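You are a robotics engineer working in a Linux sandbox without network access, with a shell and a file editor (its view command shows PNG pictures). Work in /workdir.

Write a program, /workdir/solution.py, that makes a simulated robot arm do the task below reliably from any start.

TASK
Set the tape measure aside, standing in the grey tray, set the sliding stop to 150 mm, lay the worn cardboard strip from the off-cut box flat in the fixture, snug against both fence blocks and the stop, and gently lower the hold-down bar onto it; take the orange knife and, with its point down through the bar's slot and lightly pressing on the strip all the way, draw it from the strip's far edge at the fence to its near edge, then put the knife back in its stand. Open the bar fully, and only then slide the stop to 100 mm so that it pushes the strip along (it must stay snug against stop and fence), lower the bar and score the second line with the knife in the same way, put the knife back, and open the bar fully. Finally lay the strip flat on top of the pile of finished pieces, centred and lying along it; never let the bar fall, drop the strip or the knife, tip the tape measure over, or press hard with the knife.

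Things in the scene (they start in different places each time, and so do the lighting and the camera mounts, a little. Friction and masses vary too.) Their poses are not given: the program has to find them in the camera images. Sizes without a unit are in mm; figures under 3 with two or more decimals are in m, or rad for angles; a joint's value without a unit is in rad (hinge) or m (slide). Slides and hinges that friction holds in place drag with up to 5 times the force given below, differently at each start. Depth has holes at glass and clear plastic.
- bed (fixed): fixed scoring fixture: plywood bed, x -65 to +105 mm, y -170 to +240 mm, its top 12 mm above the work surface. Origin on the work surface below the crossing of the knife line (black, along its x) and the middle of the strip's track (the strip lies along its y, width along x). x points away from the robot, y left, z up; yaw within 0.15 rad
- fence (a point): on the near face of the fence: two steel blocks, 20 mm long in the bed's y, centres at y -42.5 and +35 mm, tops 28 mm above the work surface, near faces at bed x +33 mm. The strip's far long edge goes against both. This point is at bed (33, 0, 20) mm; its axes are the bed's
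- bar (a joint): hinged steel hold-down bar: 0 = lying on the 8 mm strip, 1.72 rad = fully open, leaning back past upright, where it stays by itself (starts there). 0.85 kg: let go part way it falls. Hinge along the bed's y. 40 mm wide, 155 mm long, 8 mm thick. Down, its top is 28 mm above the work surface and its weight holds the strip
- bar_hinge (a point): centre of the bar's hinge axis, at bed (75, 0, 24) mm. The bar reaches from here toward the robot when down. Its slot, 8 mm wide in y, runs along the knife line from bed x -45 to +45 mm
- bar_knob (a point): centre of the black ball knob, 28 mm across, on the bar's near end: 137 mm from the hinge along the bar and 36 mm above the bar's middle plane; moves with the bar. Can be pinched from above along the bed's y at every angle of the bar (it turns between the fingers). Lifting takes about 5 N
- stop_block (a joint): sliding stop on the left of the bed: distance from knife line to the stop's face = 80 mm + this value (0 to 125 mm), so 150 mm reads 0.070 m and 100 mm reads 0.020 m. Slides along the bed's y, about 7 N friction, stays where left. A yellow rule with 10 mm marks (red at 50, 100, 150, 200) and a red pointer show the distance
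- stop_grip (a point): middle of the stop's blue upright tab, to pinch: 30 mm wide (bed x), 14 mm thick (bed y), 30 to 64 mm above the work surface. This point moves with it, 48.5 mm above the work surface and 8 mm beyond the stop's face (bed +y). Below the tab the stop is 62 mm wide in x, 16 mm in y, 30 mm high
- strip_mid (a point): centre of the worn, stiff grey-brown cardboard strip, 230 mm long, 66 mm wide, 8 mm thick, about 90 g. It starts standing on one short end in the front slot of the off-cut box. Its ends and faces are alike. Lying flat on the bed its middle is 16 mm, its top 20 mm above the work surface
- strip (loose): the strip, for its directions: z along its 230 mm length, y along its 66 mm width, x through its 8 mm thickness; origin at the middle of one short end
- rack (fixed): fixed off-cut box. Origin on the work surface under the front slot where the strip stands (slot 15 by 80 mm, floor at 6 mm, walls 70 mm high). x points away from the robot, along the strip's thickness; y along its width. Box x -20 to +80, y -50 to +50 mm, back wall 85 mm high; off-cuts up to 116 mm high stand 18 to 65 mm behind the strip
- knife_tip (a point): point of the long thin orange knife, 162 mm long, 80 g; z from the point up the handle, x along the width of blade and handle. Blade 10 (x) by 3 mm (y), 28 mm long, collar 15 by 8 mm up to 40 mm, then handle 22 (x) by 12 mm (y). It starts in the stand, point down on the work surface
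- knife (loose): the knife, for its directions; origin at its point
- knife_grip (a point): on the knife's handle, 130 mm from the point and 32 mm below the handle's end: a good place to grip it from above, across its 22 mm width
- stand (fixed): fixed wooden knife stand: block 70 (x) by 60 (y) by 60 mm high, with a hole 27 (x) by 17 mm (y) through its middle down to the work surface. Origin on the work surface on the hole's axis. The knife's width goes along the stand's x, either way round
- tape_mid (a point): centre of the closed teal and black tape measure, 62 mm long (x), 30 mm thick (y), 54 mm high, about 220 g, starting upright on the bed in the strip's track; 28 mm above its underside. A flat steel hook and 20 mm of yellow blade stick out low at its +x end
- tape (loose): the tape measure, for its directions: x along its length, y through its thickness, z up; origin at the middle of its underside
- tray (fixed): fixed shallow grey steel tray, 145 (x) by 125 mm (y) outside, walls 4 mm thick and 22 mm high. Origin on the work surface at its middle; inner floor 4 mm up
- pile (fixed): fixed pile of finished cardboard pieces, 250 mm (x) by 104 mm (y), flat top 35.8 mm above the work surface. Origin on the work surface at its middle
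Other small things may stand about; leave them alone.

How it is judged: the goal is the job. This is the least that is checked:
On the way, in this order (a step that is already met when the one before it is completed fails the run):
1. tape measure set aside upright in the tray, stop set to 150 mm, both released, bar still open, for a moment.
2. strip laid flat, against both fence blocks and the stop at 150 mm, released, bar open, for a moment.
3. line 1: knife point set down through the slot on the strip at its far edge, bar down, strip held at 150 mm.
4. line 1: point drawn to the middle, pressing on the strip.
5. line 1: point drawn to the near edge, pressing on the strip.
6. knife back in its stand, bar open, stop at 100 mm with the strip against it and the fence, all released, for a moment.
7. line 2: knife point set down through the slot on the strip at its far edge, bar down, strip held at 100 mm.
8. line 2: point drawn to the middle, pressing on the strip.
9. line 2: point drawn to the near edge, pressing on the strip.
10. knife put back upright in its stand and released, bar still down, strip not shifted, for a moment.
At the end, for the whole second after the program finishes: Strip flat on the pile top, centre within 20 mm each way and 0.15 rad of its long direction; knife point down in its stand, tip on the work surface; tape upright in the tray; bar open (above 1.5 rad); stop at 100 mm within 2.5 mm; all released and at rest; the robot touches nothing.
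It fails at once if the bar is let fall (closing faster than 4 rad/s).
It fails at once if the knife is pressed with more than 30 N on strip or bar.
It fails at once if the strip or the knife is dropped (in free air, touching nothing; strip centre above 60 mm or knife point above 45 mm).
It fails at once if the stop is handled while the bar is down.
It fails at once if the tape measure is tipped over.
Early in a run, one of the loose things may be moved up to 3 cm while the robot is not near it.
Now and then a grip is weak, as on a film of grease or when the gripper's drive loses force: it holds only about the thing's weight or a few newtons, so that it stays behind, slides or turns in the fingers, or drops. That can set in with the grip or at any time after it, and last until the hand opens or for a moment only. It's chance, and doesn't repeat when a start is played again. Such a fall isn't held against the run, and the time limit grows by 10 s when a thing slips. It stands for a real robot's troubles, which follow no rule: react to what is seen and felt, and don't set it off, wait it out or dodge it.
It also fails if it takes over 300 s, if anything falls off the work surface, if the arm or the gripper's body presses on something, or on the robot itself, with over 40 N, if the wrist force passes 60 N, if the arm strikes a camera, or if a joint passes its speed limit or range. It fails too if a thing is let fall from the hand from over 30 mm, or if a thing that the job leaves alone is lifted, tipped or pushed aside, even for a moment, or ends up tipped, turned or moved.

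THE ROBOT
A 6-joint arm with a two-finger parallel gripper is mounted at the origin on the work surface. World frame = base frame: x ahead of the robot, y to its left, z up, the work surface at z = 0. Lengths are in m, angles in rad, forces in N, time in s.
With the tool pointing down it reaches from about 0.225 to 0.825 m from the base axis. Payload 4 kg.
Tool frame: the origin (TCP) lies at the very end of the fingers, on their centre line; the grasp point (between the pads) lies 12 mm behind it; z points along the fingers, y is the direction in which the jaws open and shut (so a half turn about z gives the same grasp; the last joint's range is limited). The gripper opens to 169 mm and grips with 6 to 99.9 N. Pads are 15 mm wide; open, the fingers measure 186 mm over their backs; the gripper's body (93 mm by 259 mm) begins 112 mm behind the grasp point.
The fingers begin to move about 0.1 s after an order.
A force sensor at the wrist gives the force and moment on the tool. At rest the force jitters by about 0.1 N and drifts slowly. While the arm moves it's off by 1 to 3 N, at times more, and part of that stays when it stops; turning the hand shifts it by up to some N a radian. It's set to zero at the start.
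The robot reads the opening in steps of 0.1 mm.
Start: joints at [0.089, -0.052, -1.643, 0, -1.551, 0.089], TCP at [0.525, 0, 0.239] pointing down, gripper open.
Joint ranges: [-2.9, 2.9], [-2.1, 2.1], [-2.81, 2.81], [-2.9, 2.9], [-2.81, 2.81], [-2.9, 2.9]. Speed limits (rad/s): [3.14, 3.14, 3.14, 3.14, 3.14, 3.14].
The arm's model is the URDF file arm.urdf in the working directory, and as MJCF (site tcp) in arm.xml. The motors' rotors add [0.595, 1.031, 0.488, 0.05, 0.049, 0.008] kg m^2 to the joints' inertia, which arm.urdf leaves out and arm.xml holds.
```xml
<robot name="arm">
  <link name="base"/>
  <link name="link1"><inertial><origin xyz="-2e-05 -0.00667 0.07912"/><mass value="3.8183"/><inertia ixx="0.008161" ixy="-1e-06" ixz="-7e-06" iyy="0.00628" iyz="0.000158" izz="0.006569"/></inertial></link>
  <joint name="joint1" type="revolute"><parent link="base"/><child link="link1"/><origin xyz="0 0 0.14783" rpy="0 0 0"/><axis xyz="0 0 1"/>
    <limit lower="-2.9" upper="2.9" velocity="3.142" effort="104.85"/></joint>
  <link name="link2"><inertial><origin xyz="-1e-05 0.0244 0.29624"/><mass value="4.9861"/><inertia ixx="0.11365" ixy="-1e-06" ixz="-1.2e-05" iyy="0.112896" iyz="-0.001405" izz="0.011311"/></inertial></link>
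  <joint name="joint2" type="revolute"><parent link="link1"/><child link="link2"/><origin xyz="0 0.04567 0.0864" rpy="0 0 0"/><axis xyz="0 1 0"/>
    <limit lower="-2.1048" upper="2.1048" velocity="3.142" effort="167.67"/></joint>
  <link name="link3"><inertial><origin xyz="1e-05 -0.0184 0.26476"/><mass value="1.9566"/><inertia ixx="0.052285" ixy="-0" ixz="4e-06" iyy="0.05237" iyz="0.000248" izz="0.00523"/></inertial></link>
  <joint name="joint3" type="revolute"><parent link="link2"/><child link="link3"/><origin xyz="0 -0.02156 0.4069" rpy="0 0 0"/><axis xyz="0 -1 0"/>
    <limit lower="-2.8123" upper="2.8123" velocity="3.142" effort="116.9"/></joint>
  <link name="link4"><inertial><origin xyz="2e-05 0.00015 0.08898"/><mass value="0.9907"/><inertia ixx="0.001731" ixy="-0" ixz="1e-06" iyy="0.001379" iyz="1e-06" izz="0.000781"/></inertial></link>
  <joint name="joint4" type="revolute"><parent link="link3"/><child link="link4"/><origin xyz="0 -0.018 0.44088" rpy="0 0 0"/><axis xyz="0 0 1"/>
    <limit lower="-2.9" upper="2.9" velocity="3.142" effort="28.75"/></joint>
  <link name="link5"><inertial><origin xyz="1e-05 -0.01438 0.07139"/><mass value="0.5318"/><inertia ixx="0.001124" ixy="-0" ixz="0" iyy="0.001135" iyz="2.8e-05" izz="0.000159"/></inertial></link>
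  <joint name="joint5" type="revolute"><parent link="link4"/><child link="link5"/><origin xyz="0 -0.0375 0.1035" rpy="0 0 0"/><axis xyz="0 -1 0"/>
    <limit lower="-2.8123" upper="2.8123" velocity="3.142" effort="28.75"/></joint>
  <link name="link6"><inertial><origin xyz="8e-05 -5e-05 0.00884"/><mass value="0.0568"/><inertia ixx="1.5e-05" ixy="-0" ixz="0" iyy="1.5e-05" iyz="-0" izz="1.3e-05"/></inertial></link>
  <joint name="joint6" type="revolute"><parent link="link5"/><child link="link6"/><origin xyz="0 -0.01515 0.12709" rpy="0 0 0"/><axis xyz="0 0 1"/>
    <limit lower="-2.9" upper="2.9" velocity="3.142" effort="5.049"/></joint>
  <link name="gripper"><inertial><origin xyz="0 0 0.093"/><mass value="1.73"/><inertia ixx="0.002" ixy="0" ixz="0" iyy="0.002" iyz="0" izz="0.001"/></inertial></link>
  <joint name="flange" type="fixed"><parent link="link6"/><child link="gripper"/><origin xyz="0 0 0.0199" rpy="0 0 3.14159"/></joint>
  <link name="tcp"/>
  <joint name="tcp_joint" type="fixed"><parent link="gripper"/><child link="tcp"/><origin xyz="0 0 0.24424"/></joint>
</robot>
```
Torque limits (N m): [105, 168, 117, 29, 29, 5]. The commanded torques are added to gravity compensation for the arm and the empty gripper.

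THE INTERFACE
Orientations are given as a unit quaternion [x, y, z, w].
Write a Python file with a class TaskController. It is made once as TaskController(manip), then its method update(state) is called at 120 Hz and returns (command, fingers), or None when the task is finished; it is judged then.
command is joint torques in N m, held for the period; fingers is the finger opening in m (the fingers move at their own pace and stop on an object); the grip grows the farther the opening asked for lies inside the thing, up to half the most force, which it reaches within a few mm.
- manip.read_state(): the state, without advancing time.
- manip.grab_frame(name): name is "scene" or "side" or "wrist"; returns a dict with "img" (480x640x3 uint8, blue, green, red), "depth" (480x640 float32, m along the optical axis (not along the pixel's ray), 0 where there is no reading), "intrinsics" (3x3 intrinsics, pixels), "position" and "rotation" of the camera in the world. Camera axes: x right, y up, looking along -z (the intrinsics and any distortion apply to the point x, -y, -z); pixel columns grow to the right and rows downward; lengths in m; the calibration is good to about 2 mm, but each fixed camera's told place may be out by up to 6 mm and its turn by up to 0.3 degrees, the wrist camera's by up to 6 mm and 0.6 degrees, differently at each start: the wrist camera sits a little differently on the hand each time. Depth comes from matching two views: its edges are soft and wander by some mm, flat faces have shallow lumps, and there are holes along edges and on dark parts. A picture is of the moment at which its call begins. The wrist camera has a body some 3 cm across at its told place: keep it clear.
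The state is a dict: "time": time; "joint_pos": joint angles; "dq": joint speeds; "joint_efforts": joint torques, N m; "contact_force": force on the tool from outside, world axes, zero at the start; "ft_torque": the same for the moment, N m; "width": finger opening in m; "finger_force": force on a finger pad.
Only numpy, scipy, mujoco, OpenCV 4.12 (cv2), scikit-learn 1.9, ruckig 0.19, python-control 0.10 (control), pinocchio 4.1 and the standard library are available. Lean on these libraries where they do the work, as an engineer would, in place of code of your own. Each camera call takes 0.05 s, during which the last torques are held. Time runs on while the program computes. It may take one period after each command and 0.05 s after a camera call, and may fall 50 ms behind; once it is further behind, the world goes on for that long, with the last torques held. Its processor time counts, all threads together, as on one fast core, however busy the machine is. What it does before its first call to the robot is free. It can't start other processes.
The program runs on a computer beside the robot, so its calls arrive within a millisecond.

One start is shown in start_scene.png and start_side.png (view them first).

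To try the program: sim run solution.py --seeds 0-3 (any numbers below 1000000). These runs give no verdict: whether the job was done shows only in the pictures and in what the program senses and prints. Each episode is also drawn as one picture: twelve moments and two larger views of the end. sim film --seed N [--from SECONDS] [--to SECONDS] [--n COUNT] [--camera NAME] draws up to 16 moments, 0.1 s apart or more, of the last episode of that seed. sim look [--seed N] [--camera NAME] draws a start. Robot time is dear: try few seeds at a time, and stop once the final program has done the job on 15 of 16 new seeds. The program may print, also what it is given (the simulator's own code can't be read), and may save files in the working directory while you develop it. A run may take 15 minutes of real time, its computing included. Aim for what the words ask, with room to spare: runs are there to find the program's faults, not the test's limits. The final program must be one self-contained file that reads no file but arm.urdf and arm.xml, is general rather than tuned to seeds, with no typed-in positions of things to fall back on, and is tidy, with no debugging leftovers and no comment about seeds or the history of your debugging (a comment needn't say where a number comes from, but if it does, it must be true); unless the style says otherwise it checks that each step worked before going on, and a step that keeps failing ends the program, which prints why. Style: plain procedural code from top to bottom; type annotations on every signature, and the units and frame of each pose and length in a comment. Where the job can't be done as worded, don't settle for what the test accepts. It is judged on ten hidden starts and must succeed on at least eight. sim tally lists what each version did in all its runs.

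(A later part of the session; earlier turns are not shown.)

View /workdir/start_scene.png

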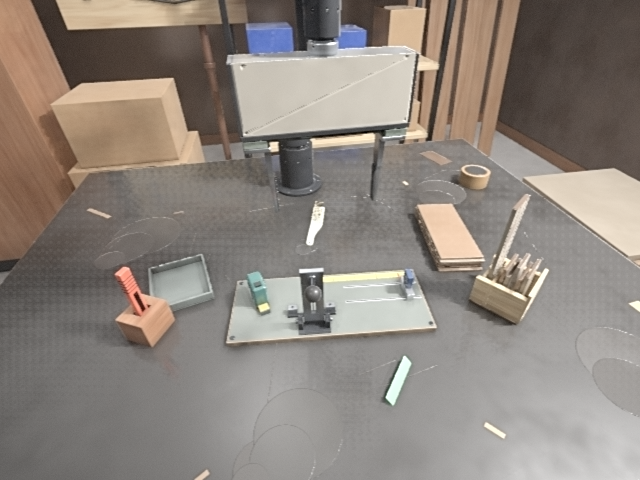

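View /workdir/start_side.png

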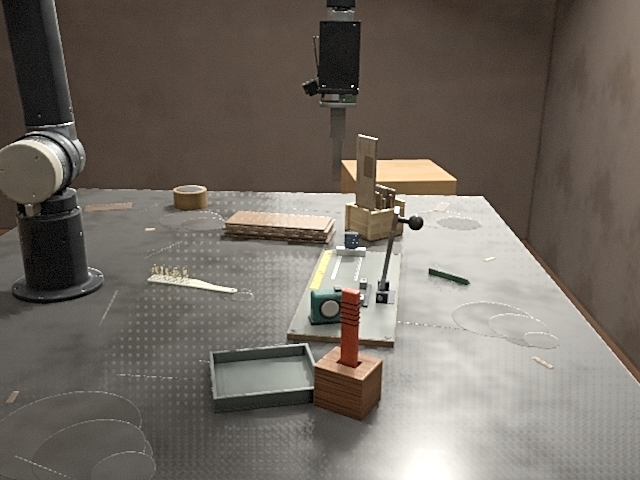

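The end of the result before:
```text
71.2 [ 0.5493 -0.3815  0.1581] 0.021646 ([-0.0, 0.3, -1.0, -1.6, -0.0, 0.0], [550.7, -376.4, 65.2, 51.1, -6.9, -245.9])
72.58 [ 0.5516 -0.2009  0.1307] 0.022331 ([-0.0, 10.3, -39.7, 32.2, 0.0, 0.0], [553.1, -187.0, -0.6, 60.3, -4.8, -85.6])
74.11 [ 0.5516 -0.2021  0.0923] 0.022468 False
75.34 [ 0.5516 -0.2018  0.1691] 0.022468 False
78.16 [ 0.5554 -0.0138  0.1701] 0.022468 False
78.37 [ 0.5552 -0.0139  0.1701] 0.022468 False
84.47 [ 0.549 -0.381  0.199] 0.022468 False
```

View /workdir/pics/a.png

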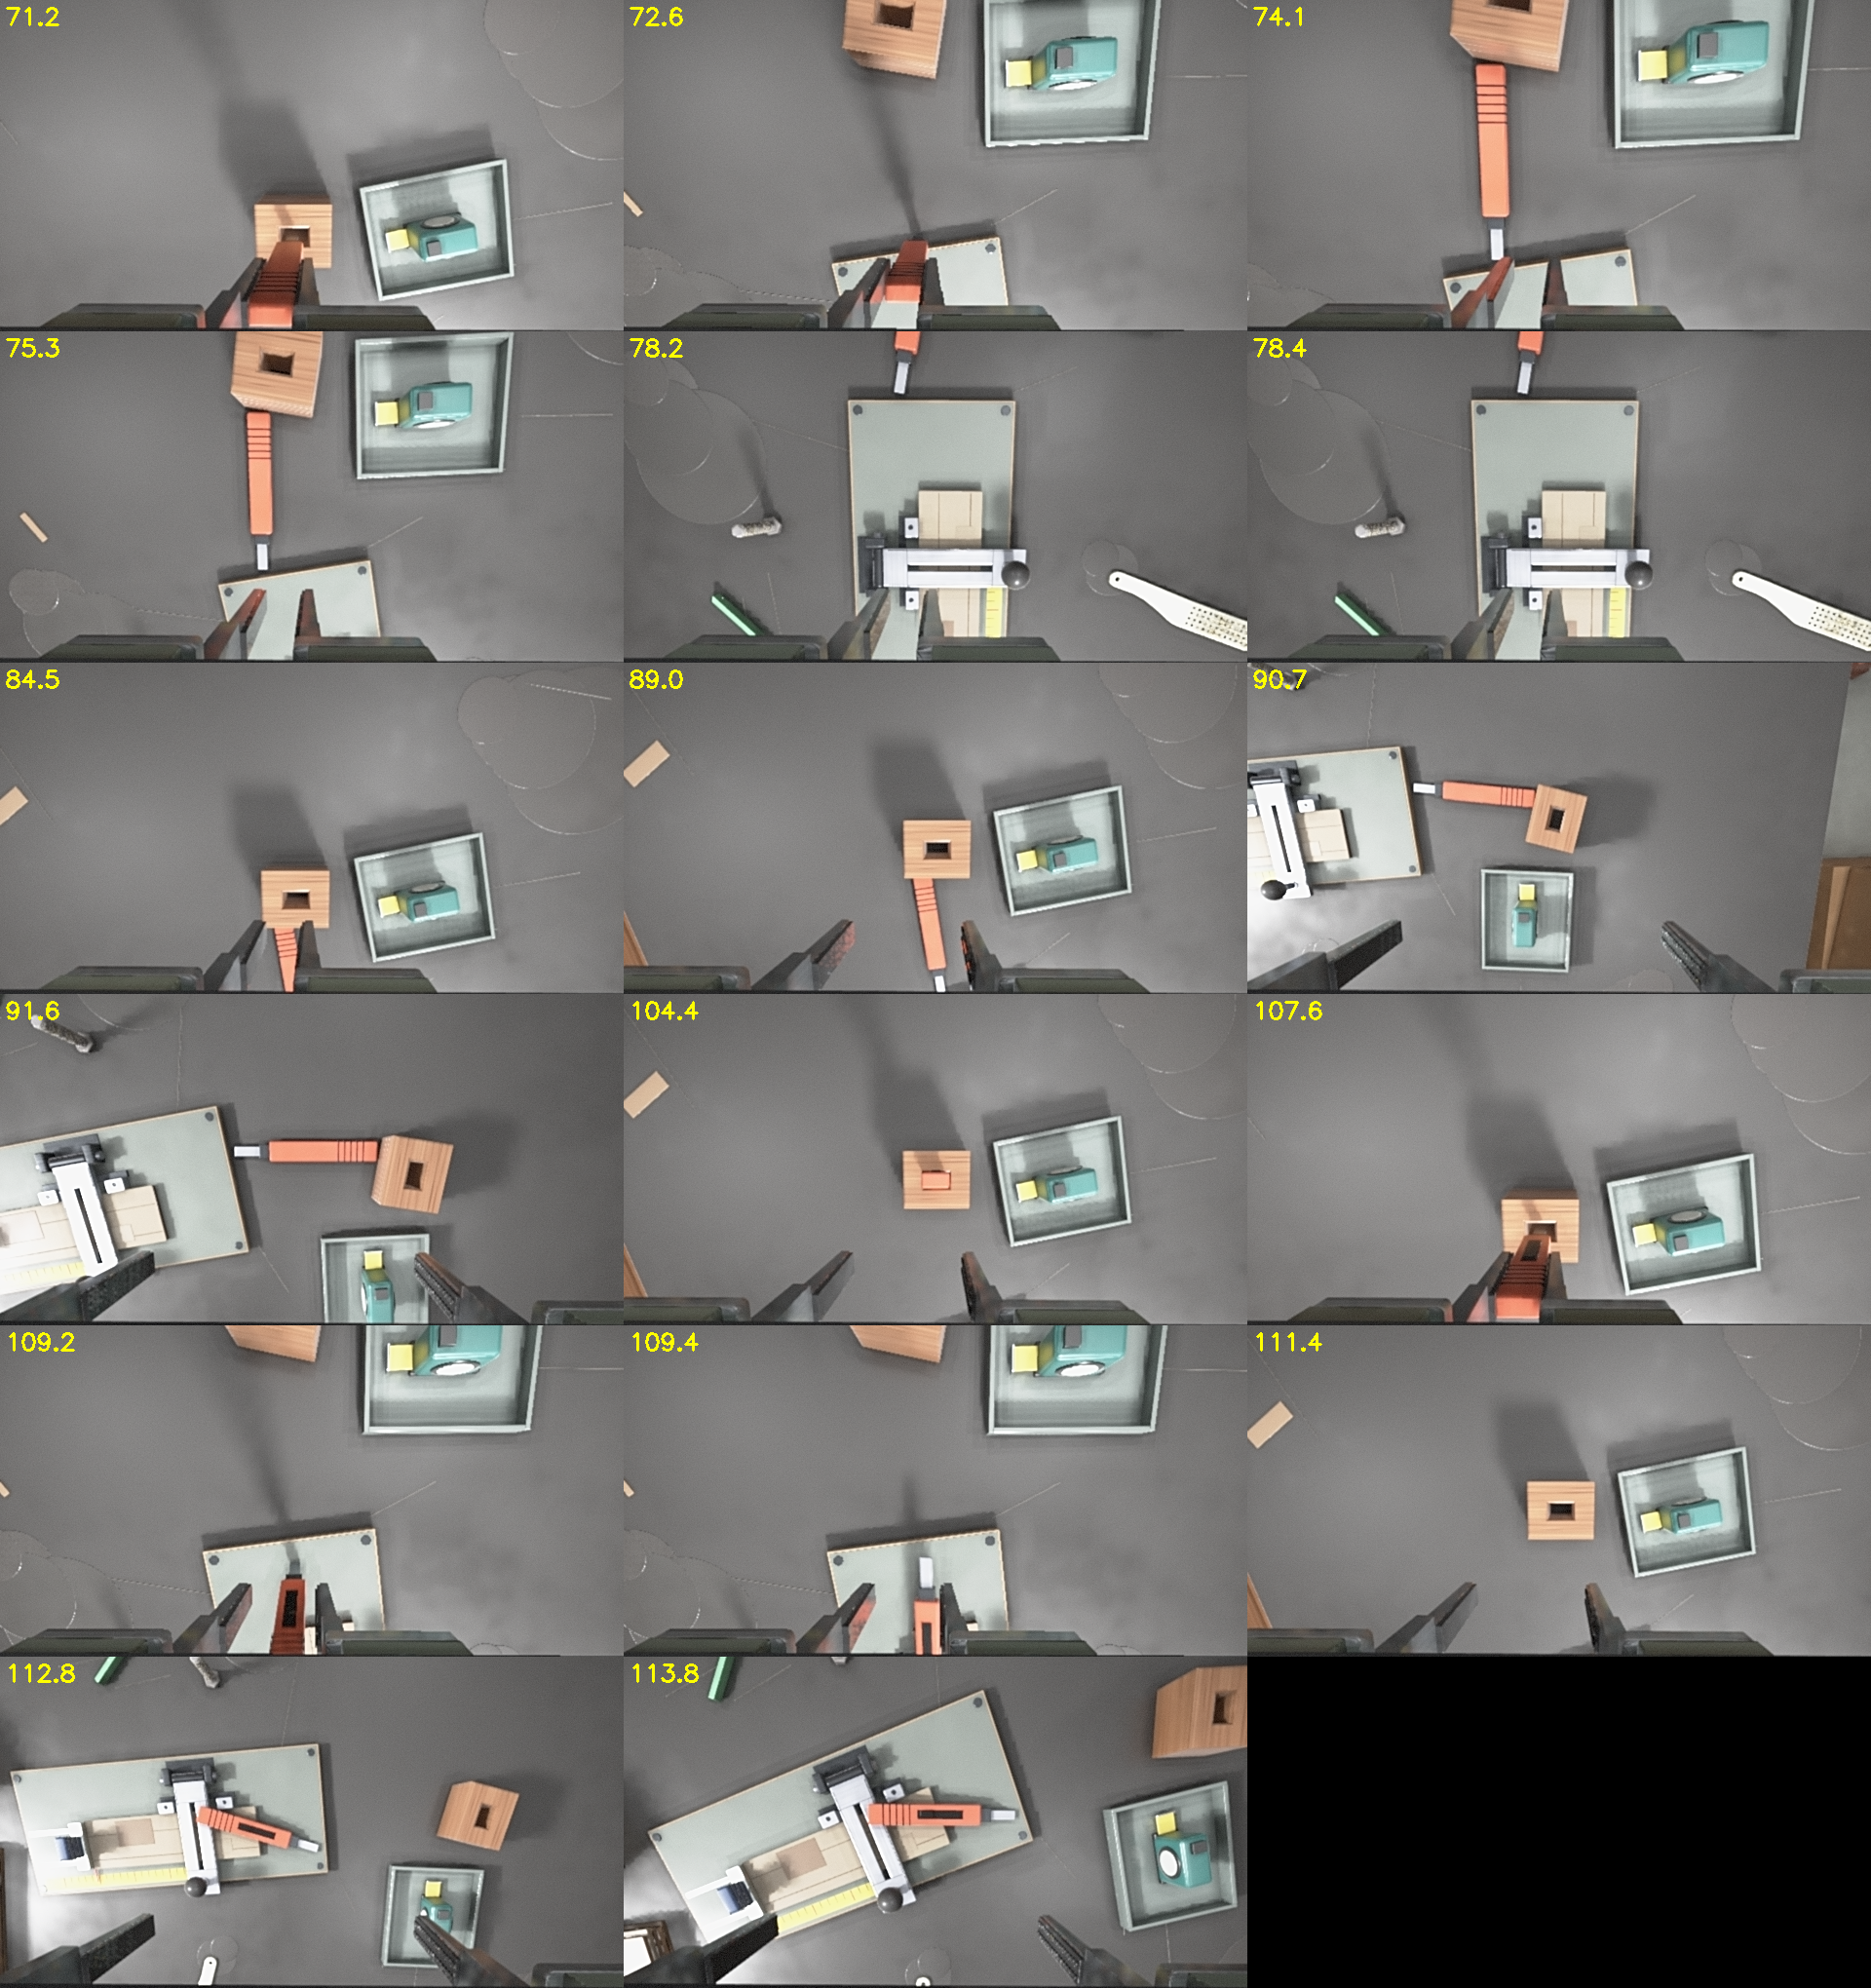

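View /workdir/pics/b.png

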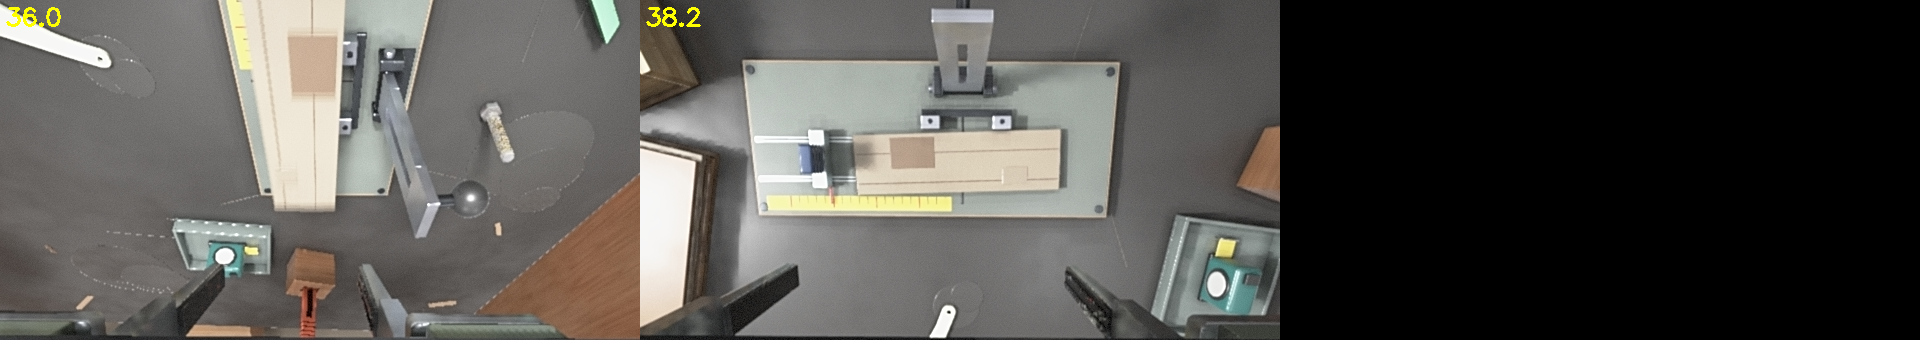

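```bash
cd /workdir; sed -i 's/-sunk), 0.04, pressed/-sunk), 0.06, pressed/' solution.py
cat > dev/fb.py <<'EOF'
import sys; sys.path.insert(0,'/workdir/dev')
from faults import *
TaskController=make([(.065,1,1.15,'drop'),(.065,2,2.3,'drop'),(.065,4,2.6,'drop')],lambda r:strip_job(r,0))
EOF
cat > dev/fc.py <<'EOF'
import sys; sys.path.insert(0,'/workdir/dev')
from faults import *
TaskController=make([(.065,1,2.75,'drop'),(.065,3,2.2,'drop'),(.065,4,2.0,'drop')],lambda r:strip_job(r,0))
EOF
(sim run dev/fb.py --seeds 9 > dev/o1.txt & sim run dev/fc.py --seeds 10 > dev/o2.txt; wait); cat dev/o1.txt dev/o2.txt
```

```text
seed 9: ran (89.53 s, 1.79 s of it while the program computed)
  peaks (forces smoothed over 0.04 s; joint_speed as a share of its limit): {'wrist_N': 20.24, 'joint_speed': 0.68}
  printed:
    /workdir/dev/data/r27143_46f1
      8.4 s: found the fixture, the tray, the knife stand, the pile and the strip
     18.2 s: the tape measure stands in the tray, 0 mm from its middle
     26.7 s: the stop is at 150.4 mm
       [FAULT (0.065, 1, 1.15, 'drop') at 31.32 tcp [0.568 0.339 0.19 ]]
     31.6 s: the thing has slipped out of the fingers
       [FAULT (0.065, 2, 2.3, 'drop') at 41.93 tcp [0.483 0.13  0.22 ]]
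     42.3 s: the thing has slipped out of the fingers
     48.2 s: the grip gave way while lifting: putting the thing back
       [weak at 48.25 f=12.5 w=0.0653]
       [weak ends 48.56 f=0.0]
       [FAULT (0.065, 4, 2.6, 'drop') at 57.60 tcp [ 0.514 -0.024  0.22 ]]
     57.9 s: the thing has slipped out of the fingers
     74.0 s: the strip is 0.0 mm from the fence and 0.8 mm from the stop
     88.2 s: the strip lies on the pile, 0.7 mm off centre, turned 0.000 rad
     88.2 s: test done
seed 9 drawn, picture: /workdir/pics/film_13_9.png
1 run
seed 10: ran (95.51 s, 1.82 s of it while the program computed)
  peaks (forces smoothed over 0.04 s; joint_speed as a share of its limit): {'wrist_N': 13.39, 'joint_speed': 0.69}
  printed:
    /workdir/dev/data/r27143_0fa7
      8.3 s: found the fixture, the tray, the knife stand, the pile and the strip
     18.1 s: the tape measure stands in the tray, 1 mm from its middle
     25.9 s: the stop is at 150.6 mm
       [FAULT (0.065, 1, 2.75, 'drop') at 32.13 tcp [0.553 0.247 0.22 ]]
     32.5 s: the thing has slipped out of the fingers
     62.1 s: the strip is 0.5 mm from the fence and 0.5 mm from the stop
       [FAULT (0.065, 3, 2.2, 'drop') at 68.73 tcp [0.514 0.034 0.22 ]]
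     69.1 s: the thing has slipped out of the fingers
       [FAULT (0.065, 4, 2.0, 'drop') at 77.55 tcp [0.439 0.097 0.221]]
     77.9 s: the thing has slipped out of the fingers
     94.2 s: the strip lies on the pile, 1.5 mm off centre, turned 0.002 rad
     94.2 s: test done
seed 10 drawn, picture: /workdir/pics/film_14_10.png
1 run
```

```bash
cd /workdir; python3 dev/sheet.py 46f1 31.5 62; cp pics/a.png pics/b.png; python3 dev/sheet.py 0fa7 32 83; python3 dev/plot.py 46f1 30 62
```

View /workdir/pics/b.png

View /workdir/pics/a.png

View /workdir/pics/d.png

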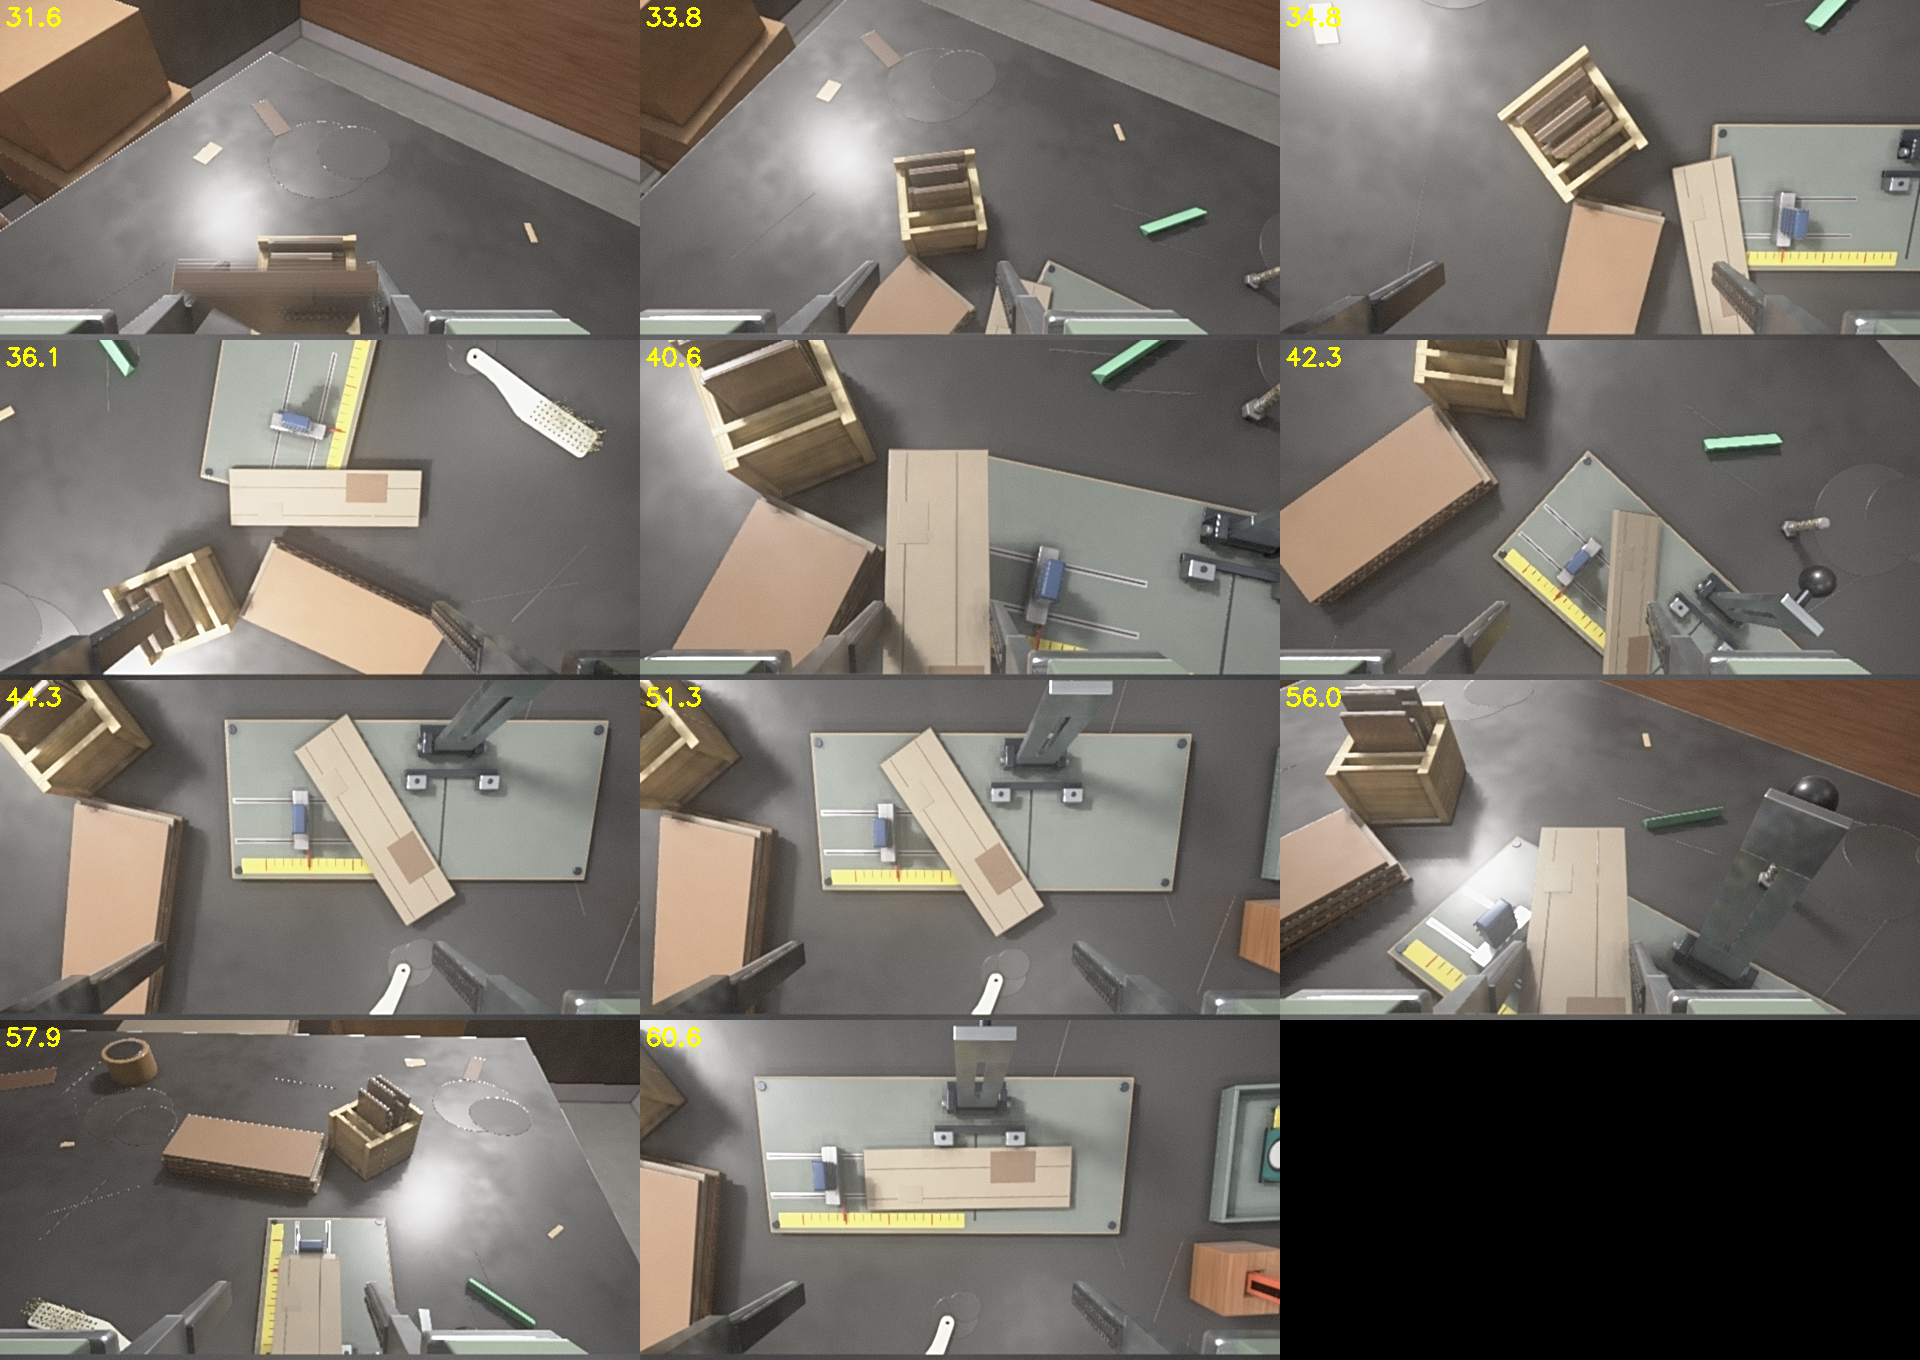

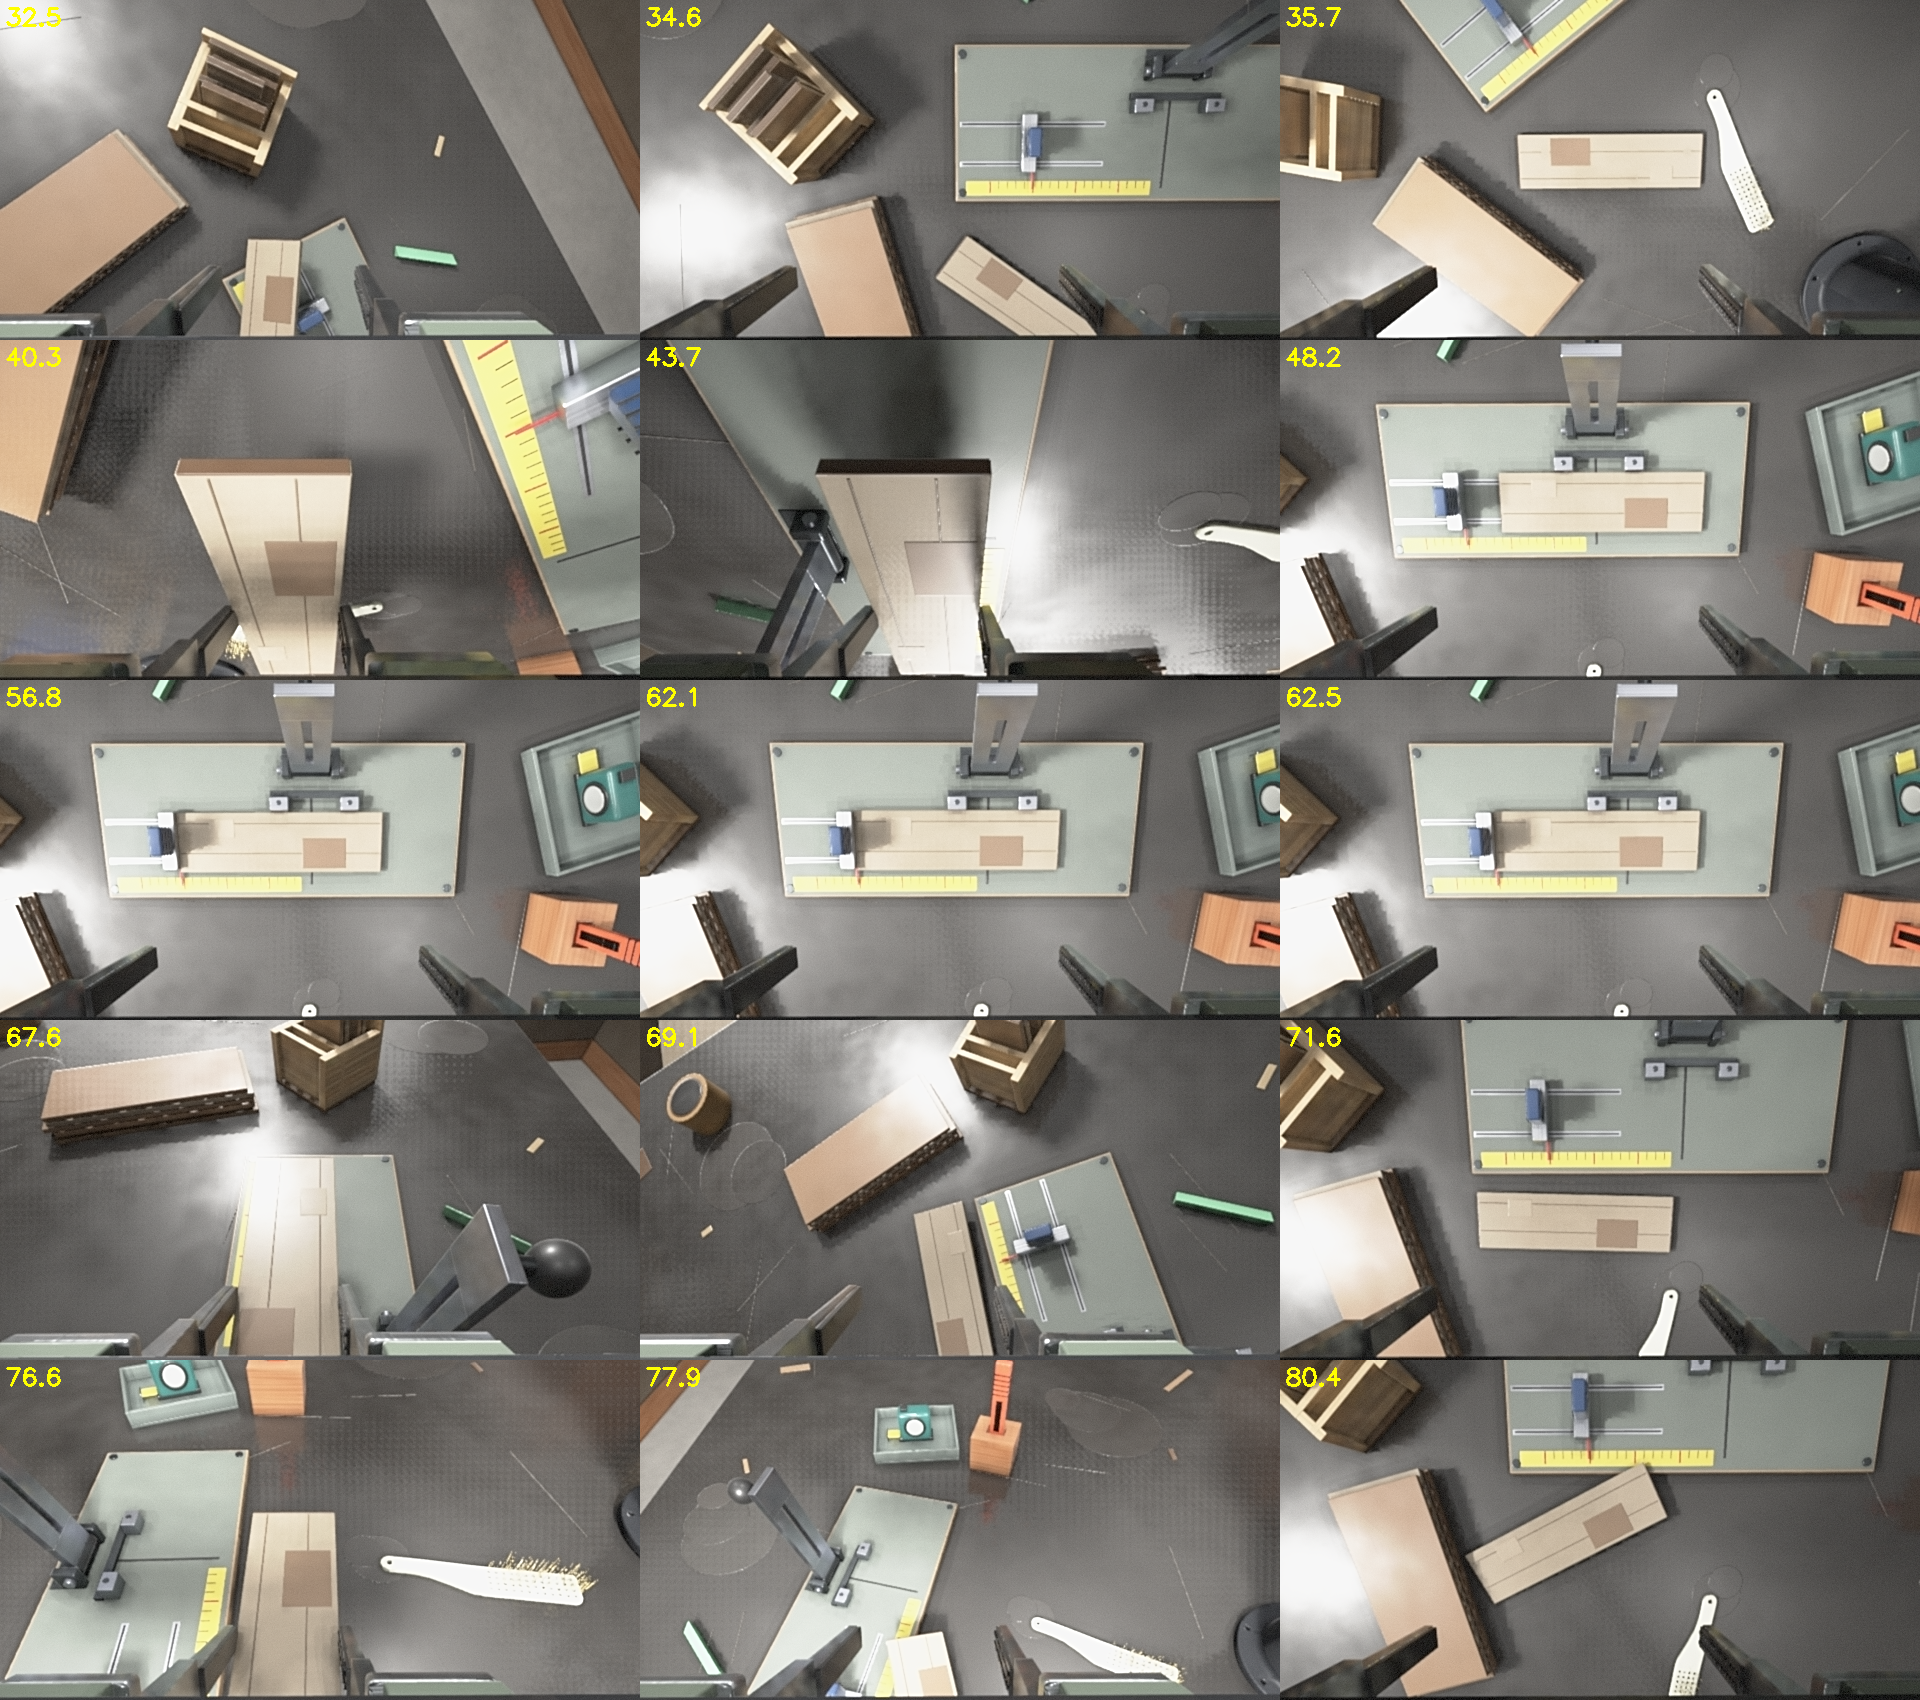

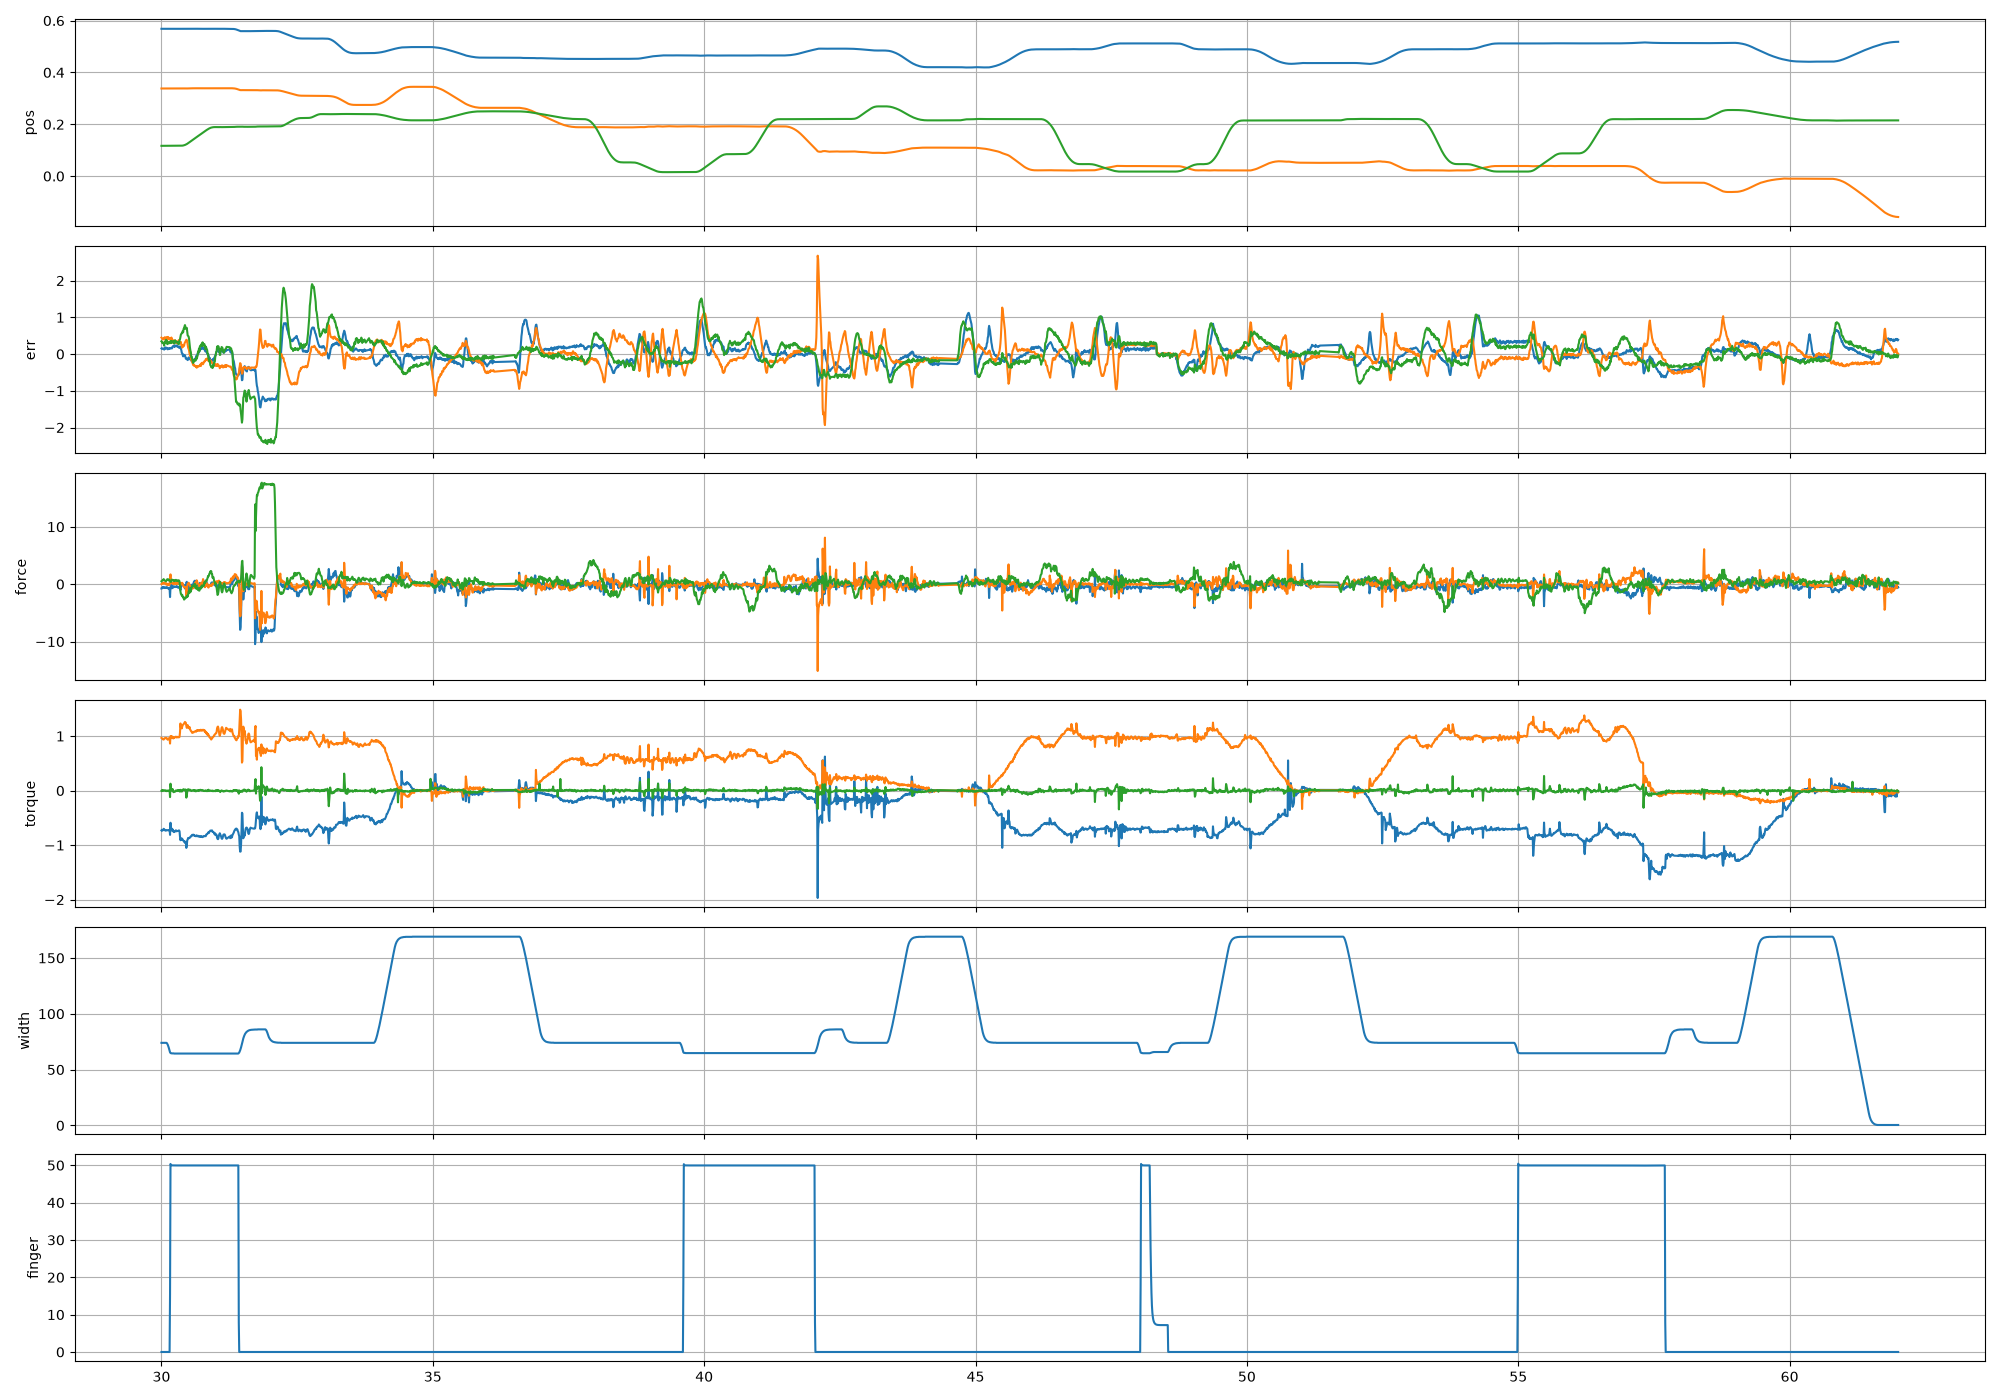

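```bash
cd /workdir; PYTHONPATH=dev python3 - <<'EOF'
from ed import Ed
e=Ed()
e.rep('''def travel(robot''','''def rise(robot: Robot, height: float, speed: float = FAST, halt: Test | None = None) -> Steps[bool]:
    """Move the TCP straight up to height (m) if it is lower. False if halt() cut the move short."""
    start = forward(robot.target)
    return start[2, 3] > height - 0.005 or (yield from move(robot, raised(start, height - start[2, 3]), speed, halt))


def travel(robot''')
e.rep('''    start = forward(robot.target)
    if start[2, 3] < height - 0.005:
        if not (yield from move(robot, raised(start, height - start[2, 3]), speed, halt)):
            return False
''','''    if not (yield from rise(robot, height, speed, halt)):
        return False
''')
e.rep('''    robot.opening = 0.169
    for offset''','''    yield from rise(robot, CRUISE_HEIGHT)
    robot.opening = WIDE_OPEN
    for offset''')
e.rep("robot.opening, seen = 0.169, None","robot.opening, seen = WIDE_OPEN, None")
e.rep("FIRM_GRIP = 42.0","WIDE_OPEN = 0.169  # m, which takes the fingers out of the wrist camera's way\nFIRM_GRIP = 42.0")
e.rep('''    start = forward(robot.target)
    yield from wait(robot, 0.1)
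    if (yield from move(robot, goal, 0.1''','''    start = forward(robot.target)
    yield from release(robot, robot.opening)
    yield from wait(robot, 0.1)
    if (yield from move(robot, goal, 0.1''')
e.save()
s=open('dev/faults.py').read()
s=s.replace("elif s.on[3]=='blip' and t-s.ton>.1: s.on=None","elif s.on[3]=='blip' and t-s.ton>.06: s.on=None\n                elif s.on[3]=='long' and t-s.ton>.3: s.on=None")
open('dev/faults.py','w').write(s)
EOF
cat > dev/fd.py <<'EOF'
import sys; sys.path.insert(0,'/workdir/dev')
from faults import *
TaskController=make([(.030,1,0.0,'grease'),(.014,1,.7,'loose'),(.065,1,0.0,'grease'),(.0268,1,.3,'long'),(.022,1,0.0,'grease'),(.022,2,3.2,'blip'),(.022,2,8.5,'grease'),(.0268,3,.7,'long'),(.065,3,0.0,'grease')],S.do_job)
EOF
cat > dev/audit.py <<'EOF'
from lib import *
def boxpts(pose,lo,hi,n=8):
    g=np.stack(np.meshgrid(*[np.linspace(a,b,max(2,int((b-a)/.008)+2)) for a,b in zip(lo,hi)]),-1).reshape(-1,3);return transform(pose,g)
for r in sys.argv[1:]:
    sc=scene_of(r);L=np.fromfile(glob.glob('dev/data/*'+r)[0]+'/log.bin');L=L[:len(L)//34*34].reshape(-1,34)[::6]
    bar=np.vstack([boxpts(sc.bed@at(*HINGE,pitch=1.69),(-.155,-.02,-.004),(0,.02,.004)),boxpts(at(*knob_centre(sc.bed,1.69)),(-.012,)*3,(.012,)*3)])
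    knife=boxpts(sc.stand,(-.011,-.014,.06),(.011,.014,.162));rk=sc.tall[near(sc.tall,sc.strip_spot,.15)];strip=rk[rk[:,2]>.122];strip=np.vstack([strip,strip[strip[:,2]>.21]+[0,0,.011]]);rack=rk[rk[:,2]<.122];rack=rack[~near(rack,sc.strip_spot,.04)|(rack[:,2]<.08)]
    best={};opened=True;racked=True;knob=False;n=0
    def note(k,d,t): best[k]=min(best.get(k,(9,0)),(round(d*1e3),round(t,1)) ) if k in best else (round(d*1e3),round(t,1))
    for l in L:
        T=forward(l[1:7]);w=l[25];g=l[27]>5
        k=g and abs(w-.0266)<.0015
        if k and not knob: opened=not opened
        knob=k
        hs=g and abs(w-.065)<.003
        if hs: racked=False
        for name,P,on in(('bar',bar,opened and not k),('knife',knife,not(g and abs(w-.022)<.002)),('strip',strip,racked),('rack',rack,True)):
            if not on: continue
            b,f=room(T,w,P);note(name+' body',b,l[0])
            if not(name=='bar' and abs(w-.04)<.035 and near(T[:3,3],knob_centre(sc.bed,1.7),.02)) and not(name=='knife' and near(T[:3,3],sc.stand[:3,3],.02)) and not(name in('strip','rack') and abs(w-.068)<.008 and l[0]<45): note(name+' fingers',f,l[0])
            if hs and name in('bar','knife','rack') and not near(T[:3,3],sc.strip_spot,.03):
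                if not hasattr(sc,'n'): sc.n=0
                gr=strip_grasp(0,-np.pi/4 if l[0]<60 else np.pi/4);note(name+' held',box_distance(transform(gr@inverse(T),P),(-STRIP_SIZE/2,STRIP_SIZE/2)),l[0])
    print(r,best,'\n   joint margin',(np.array([2.9,2.1,2.81,2.9,2.81,2.9])-abs(L[:,1:7]).max(0)).round(2),'q5 max',L[:,5].max().round(2))
EOF
sim run dev/fd.py --seeds 11 > dev/o1.txt & python3 dev/audit.py 998d 9ee8 f7d3 f5fe | grep -v found; wait; cat dev/o1.txt
```

```text
998d {'bar body': (27, np.float64(36.7)), 'bar fingers': (19, np.float64(39.2)), 'knife body': (45, np.float64(15.9)), 'knife fingers': (37, np.float64(104.1)), 'strip body': (28, np.float64(22.4)), 'strip fingers': (91, np.float64(29.0)), 'rack body': (91, np.float64(22.7)), 'rack fingers': (112, np.float64(22.2)), 'bar held': (39, np.float64(135.1)), 'knife held': (188, np.float64(135.7)), 'rack held': (23, np.float64(32.2))} 
   joint margin [1.46 1.57 0.46 1.96 1.07 0.68] q5 max -0.35
9ee8 {'bar body': (23, np.float64(35.6)), 'bar fingers': (19, np.float64(38.1)), 'knife body': (54, np.float64(64.4)), 'knife fingers': (43, np.float64(114.0)), 'strip body': (32, np.float64(22.3)), 'strip fingers': (97, np.float64(28.5)), 'rack body': (89, np.float64(22.6)), 'rack fingers': (137, np.float64(22.5)), 'bar held': (38, np.float64(144.9)), 'knife held': (194, np.float64(146.3)), 'rack held': (24, np.float64(31.7))} 
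   joint margin [1.45 1.58 0.33 1.89 1.07 0.67] q5 max -0.39
f7d3 {'bar body': (24, np.float64(12.1)), 'bar fingers': (19, np.float64(37.8)), 'knife body': (28, np.float64(14.0)), 'knife fingers': (43, np.float64(107.7)), 'strip body': (33, np.float64(21.7)), 'strip fingers': (95, np.float64(28.2)), 'rack body': (90, np.float64(22.0)), 'rack fingers': (136, np.float64(22.1)), 'bar held': (38, np.float64(138.6)), 'knife held': (177, np.float64(139.7)), 'rack held': (23, np.float64(31.4))} 
   joint margin [1.47 1.57 0.35 1.89 1.04 0.64] q5 max -0.44
f5fe {'bar body': (5, np.float64(12.1)), 'bar fingers': (18, np.float64(37.3)), 'knife body': (7, np.float64(14.0)), 'knife fingers': (43, np.float64(62.0)), 'strip body': (36, np.float64(21.0)), 'strip fingers': (91, np.float64(27.9)), 'rack body': (90, np.float64(21.9)), 'rack fingers': (142, np.float64(21.8)), 'bar held': (38, np.float64(137.4)), 'knife held': (174, np.float64(138.7)), 'rack held': (20, np.float64(30.9))} 
   joint margin [1.48 1.45 0.21 1.85 1.05 0.69] q5 max -0.35
seed 11: ran (203.56 s, 1.3 s of it while the program computed)
  peaks (forces smoothed over 0.04 s; joint_speed as a share of its limit): {'wrist_N': 13.57, 'joint_speed': 0.68}
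  printed:
    /workdir/dev/data/r27287_060c
      8.5 s: found the fixture, the tray, the knife stand, the pile and the strip
       [FAULT (0.03, 1, 0.0, 'grease') at 12.91 tcp [ 0.502 -0.063  0.026]]
       [fault over 16.95]
     19.0 s: the tape measure stands in the tray, 0 mm from its middle
       [FAULT (0.014, 1, 0.7, 'loose') at 23.94 tcp [0.542 0.154 0.037]]
       [weak at 24.07 f=2.5 w=0.0141]
       [weak ends 24.11 f=0.0]
       [fault over 24.15]
     31.9 s: the stop is at 150.5 mm
       [FAULT (0.065, 1, 0.0, 'grease') at 35.27 tcp [0.575 0.347 0.116]]
     36.5 s: the thing has slid 72 mm in the fingers
     38.2 s: the grip is weak: gripping afresh
       [fault over 38.23]
     62.1 s: the strip is 0.1 mm from the fence and 0.6 mm from the stop
       [FAULT (0.0268, 1, 0.3, 'long') at 65.42 tcp [ 0.631 -0.044  0.148]]
       [weak at 65.58 f=1.1 w=0.0279]
     65.6 s: the grip on the knob gave way: taking the bar to where it can rest
       [weak ends 65.86 f=50.0]
     76.5 s: the bar is at 0.00 rad
       [FAULT (0.022, 1, 0.0, 'grease') at 80.84 tcp [ 0.433 -0.326  0.093]]
     81.8 s: the thing has slid 68 mm in the fingers
     83.5 s: the grip is weak: gripping afresh
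       [fault over 83.48]
       [FAULT (0.022, 2, 3.2, 'blip') at 87.00 tcp [ 0.545 -0.032  0.13 ]]
       [weak at 87.13 f=1.3 w=0.0221]
       [weak ends 87.15 f=0.0]
       [FAULT (0.022, 2, 8.5, 'grease') at 92.29 tcp [ 0.489 -0.021  0.118]]
     92.7 s: the grip is weak: gripping afresh
       [fault over 92.71]
     99.7 s: scored the line, pressing with 5.6 to 7.7 N
    107.1 s: the knife is in its stand, its point 0.2 mm above the work surface
       [FAULT (0.0268, 3, 0.7, 'long') at 112.11 tcp [ 0.488 -0.024  0.11 ]]
       [weak at 112.27 f=1.0 w=0.0279]
    112.3 s: the grip on the knob gave way: taking the bar to where it can rest
       [weak ends 112.32 f=0.0]
    122.0 s: the bar is at 1.72 rad
    129.8 s: the stop is at 100.6 mm
    130.9 s: the strip is 0.2 mm from the fence and 1.0 mm from the stop
    138.7 s: the bar is at 0.00 rad
    151.1 s: scored the line, pressing with 5.6 to 7.8 N
    158.6 s: the knife is in its stand, its point 0.3 mm above the work surface
    167.3 s: the bar is at 1.72 rad
       [FAULT (0.065, 3, 0.0, 'grease') at 172.12 tcp [ 0.514 -0.038  0.018]]
       [fault over 179.35]
    200.8 s: the strip lies on the pile, 0.5 mm off centre, turned 0.004 rad
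    202.0 s: the stop is at 100.1 mm
    202.3 s: done
seed 11 drawn, picture: /workdir/pics/film_15_11.png
1 run
```

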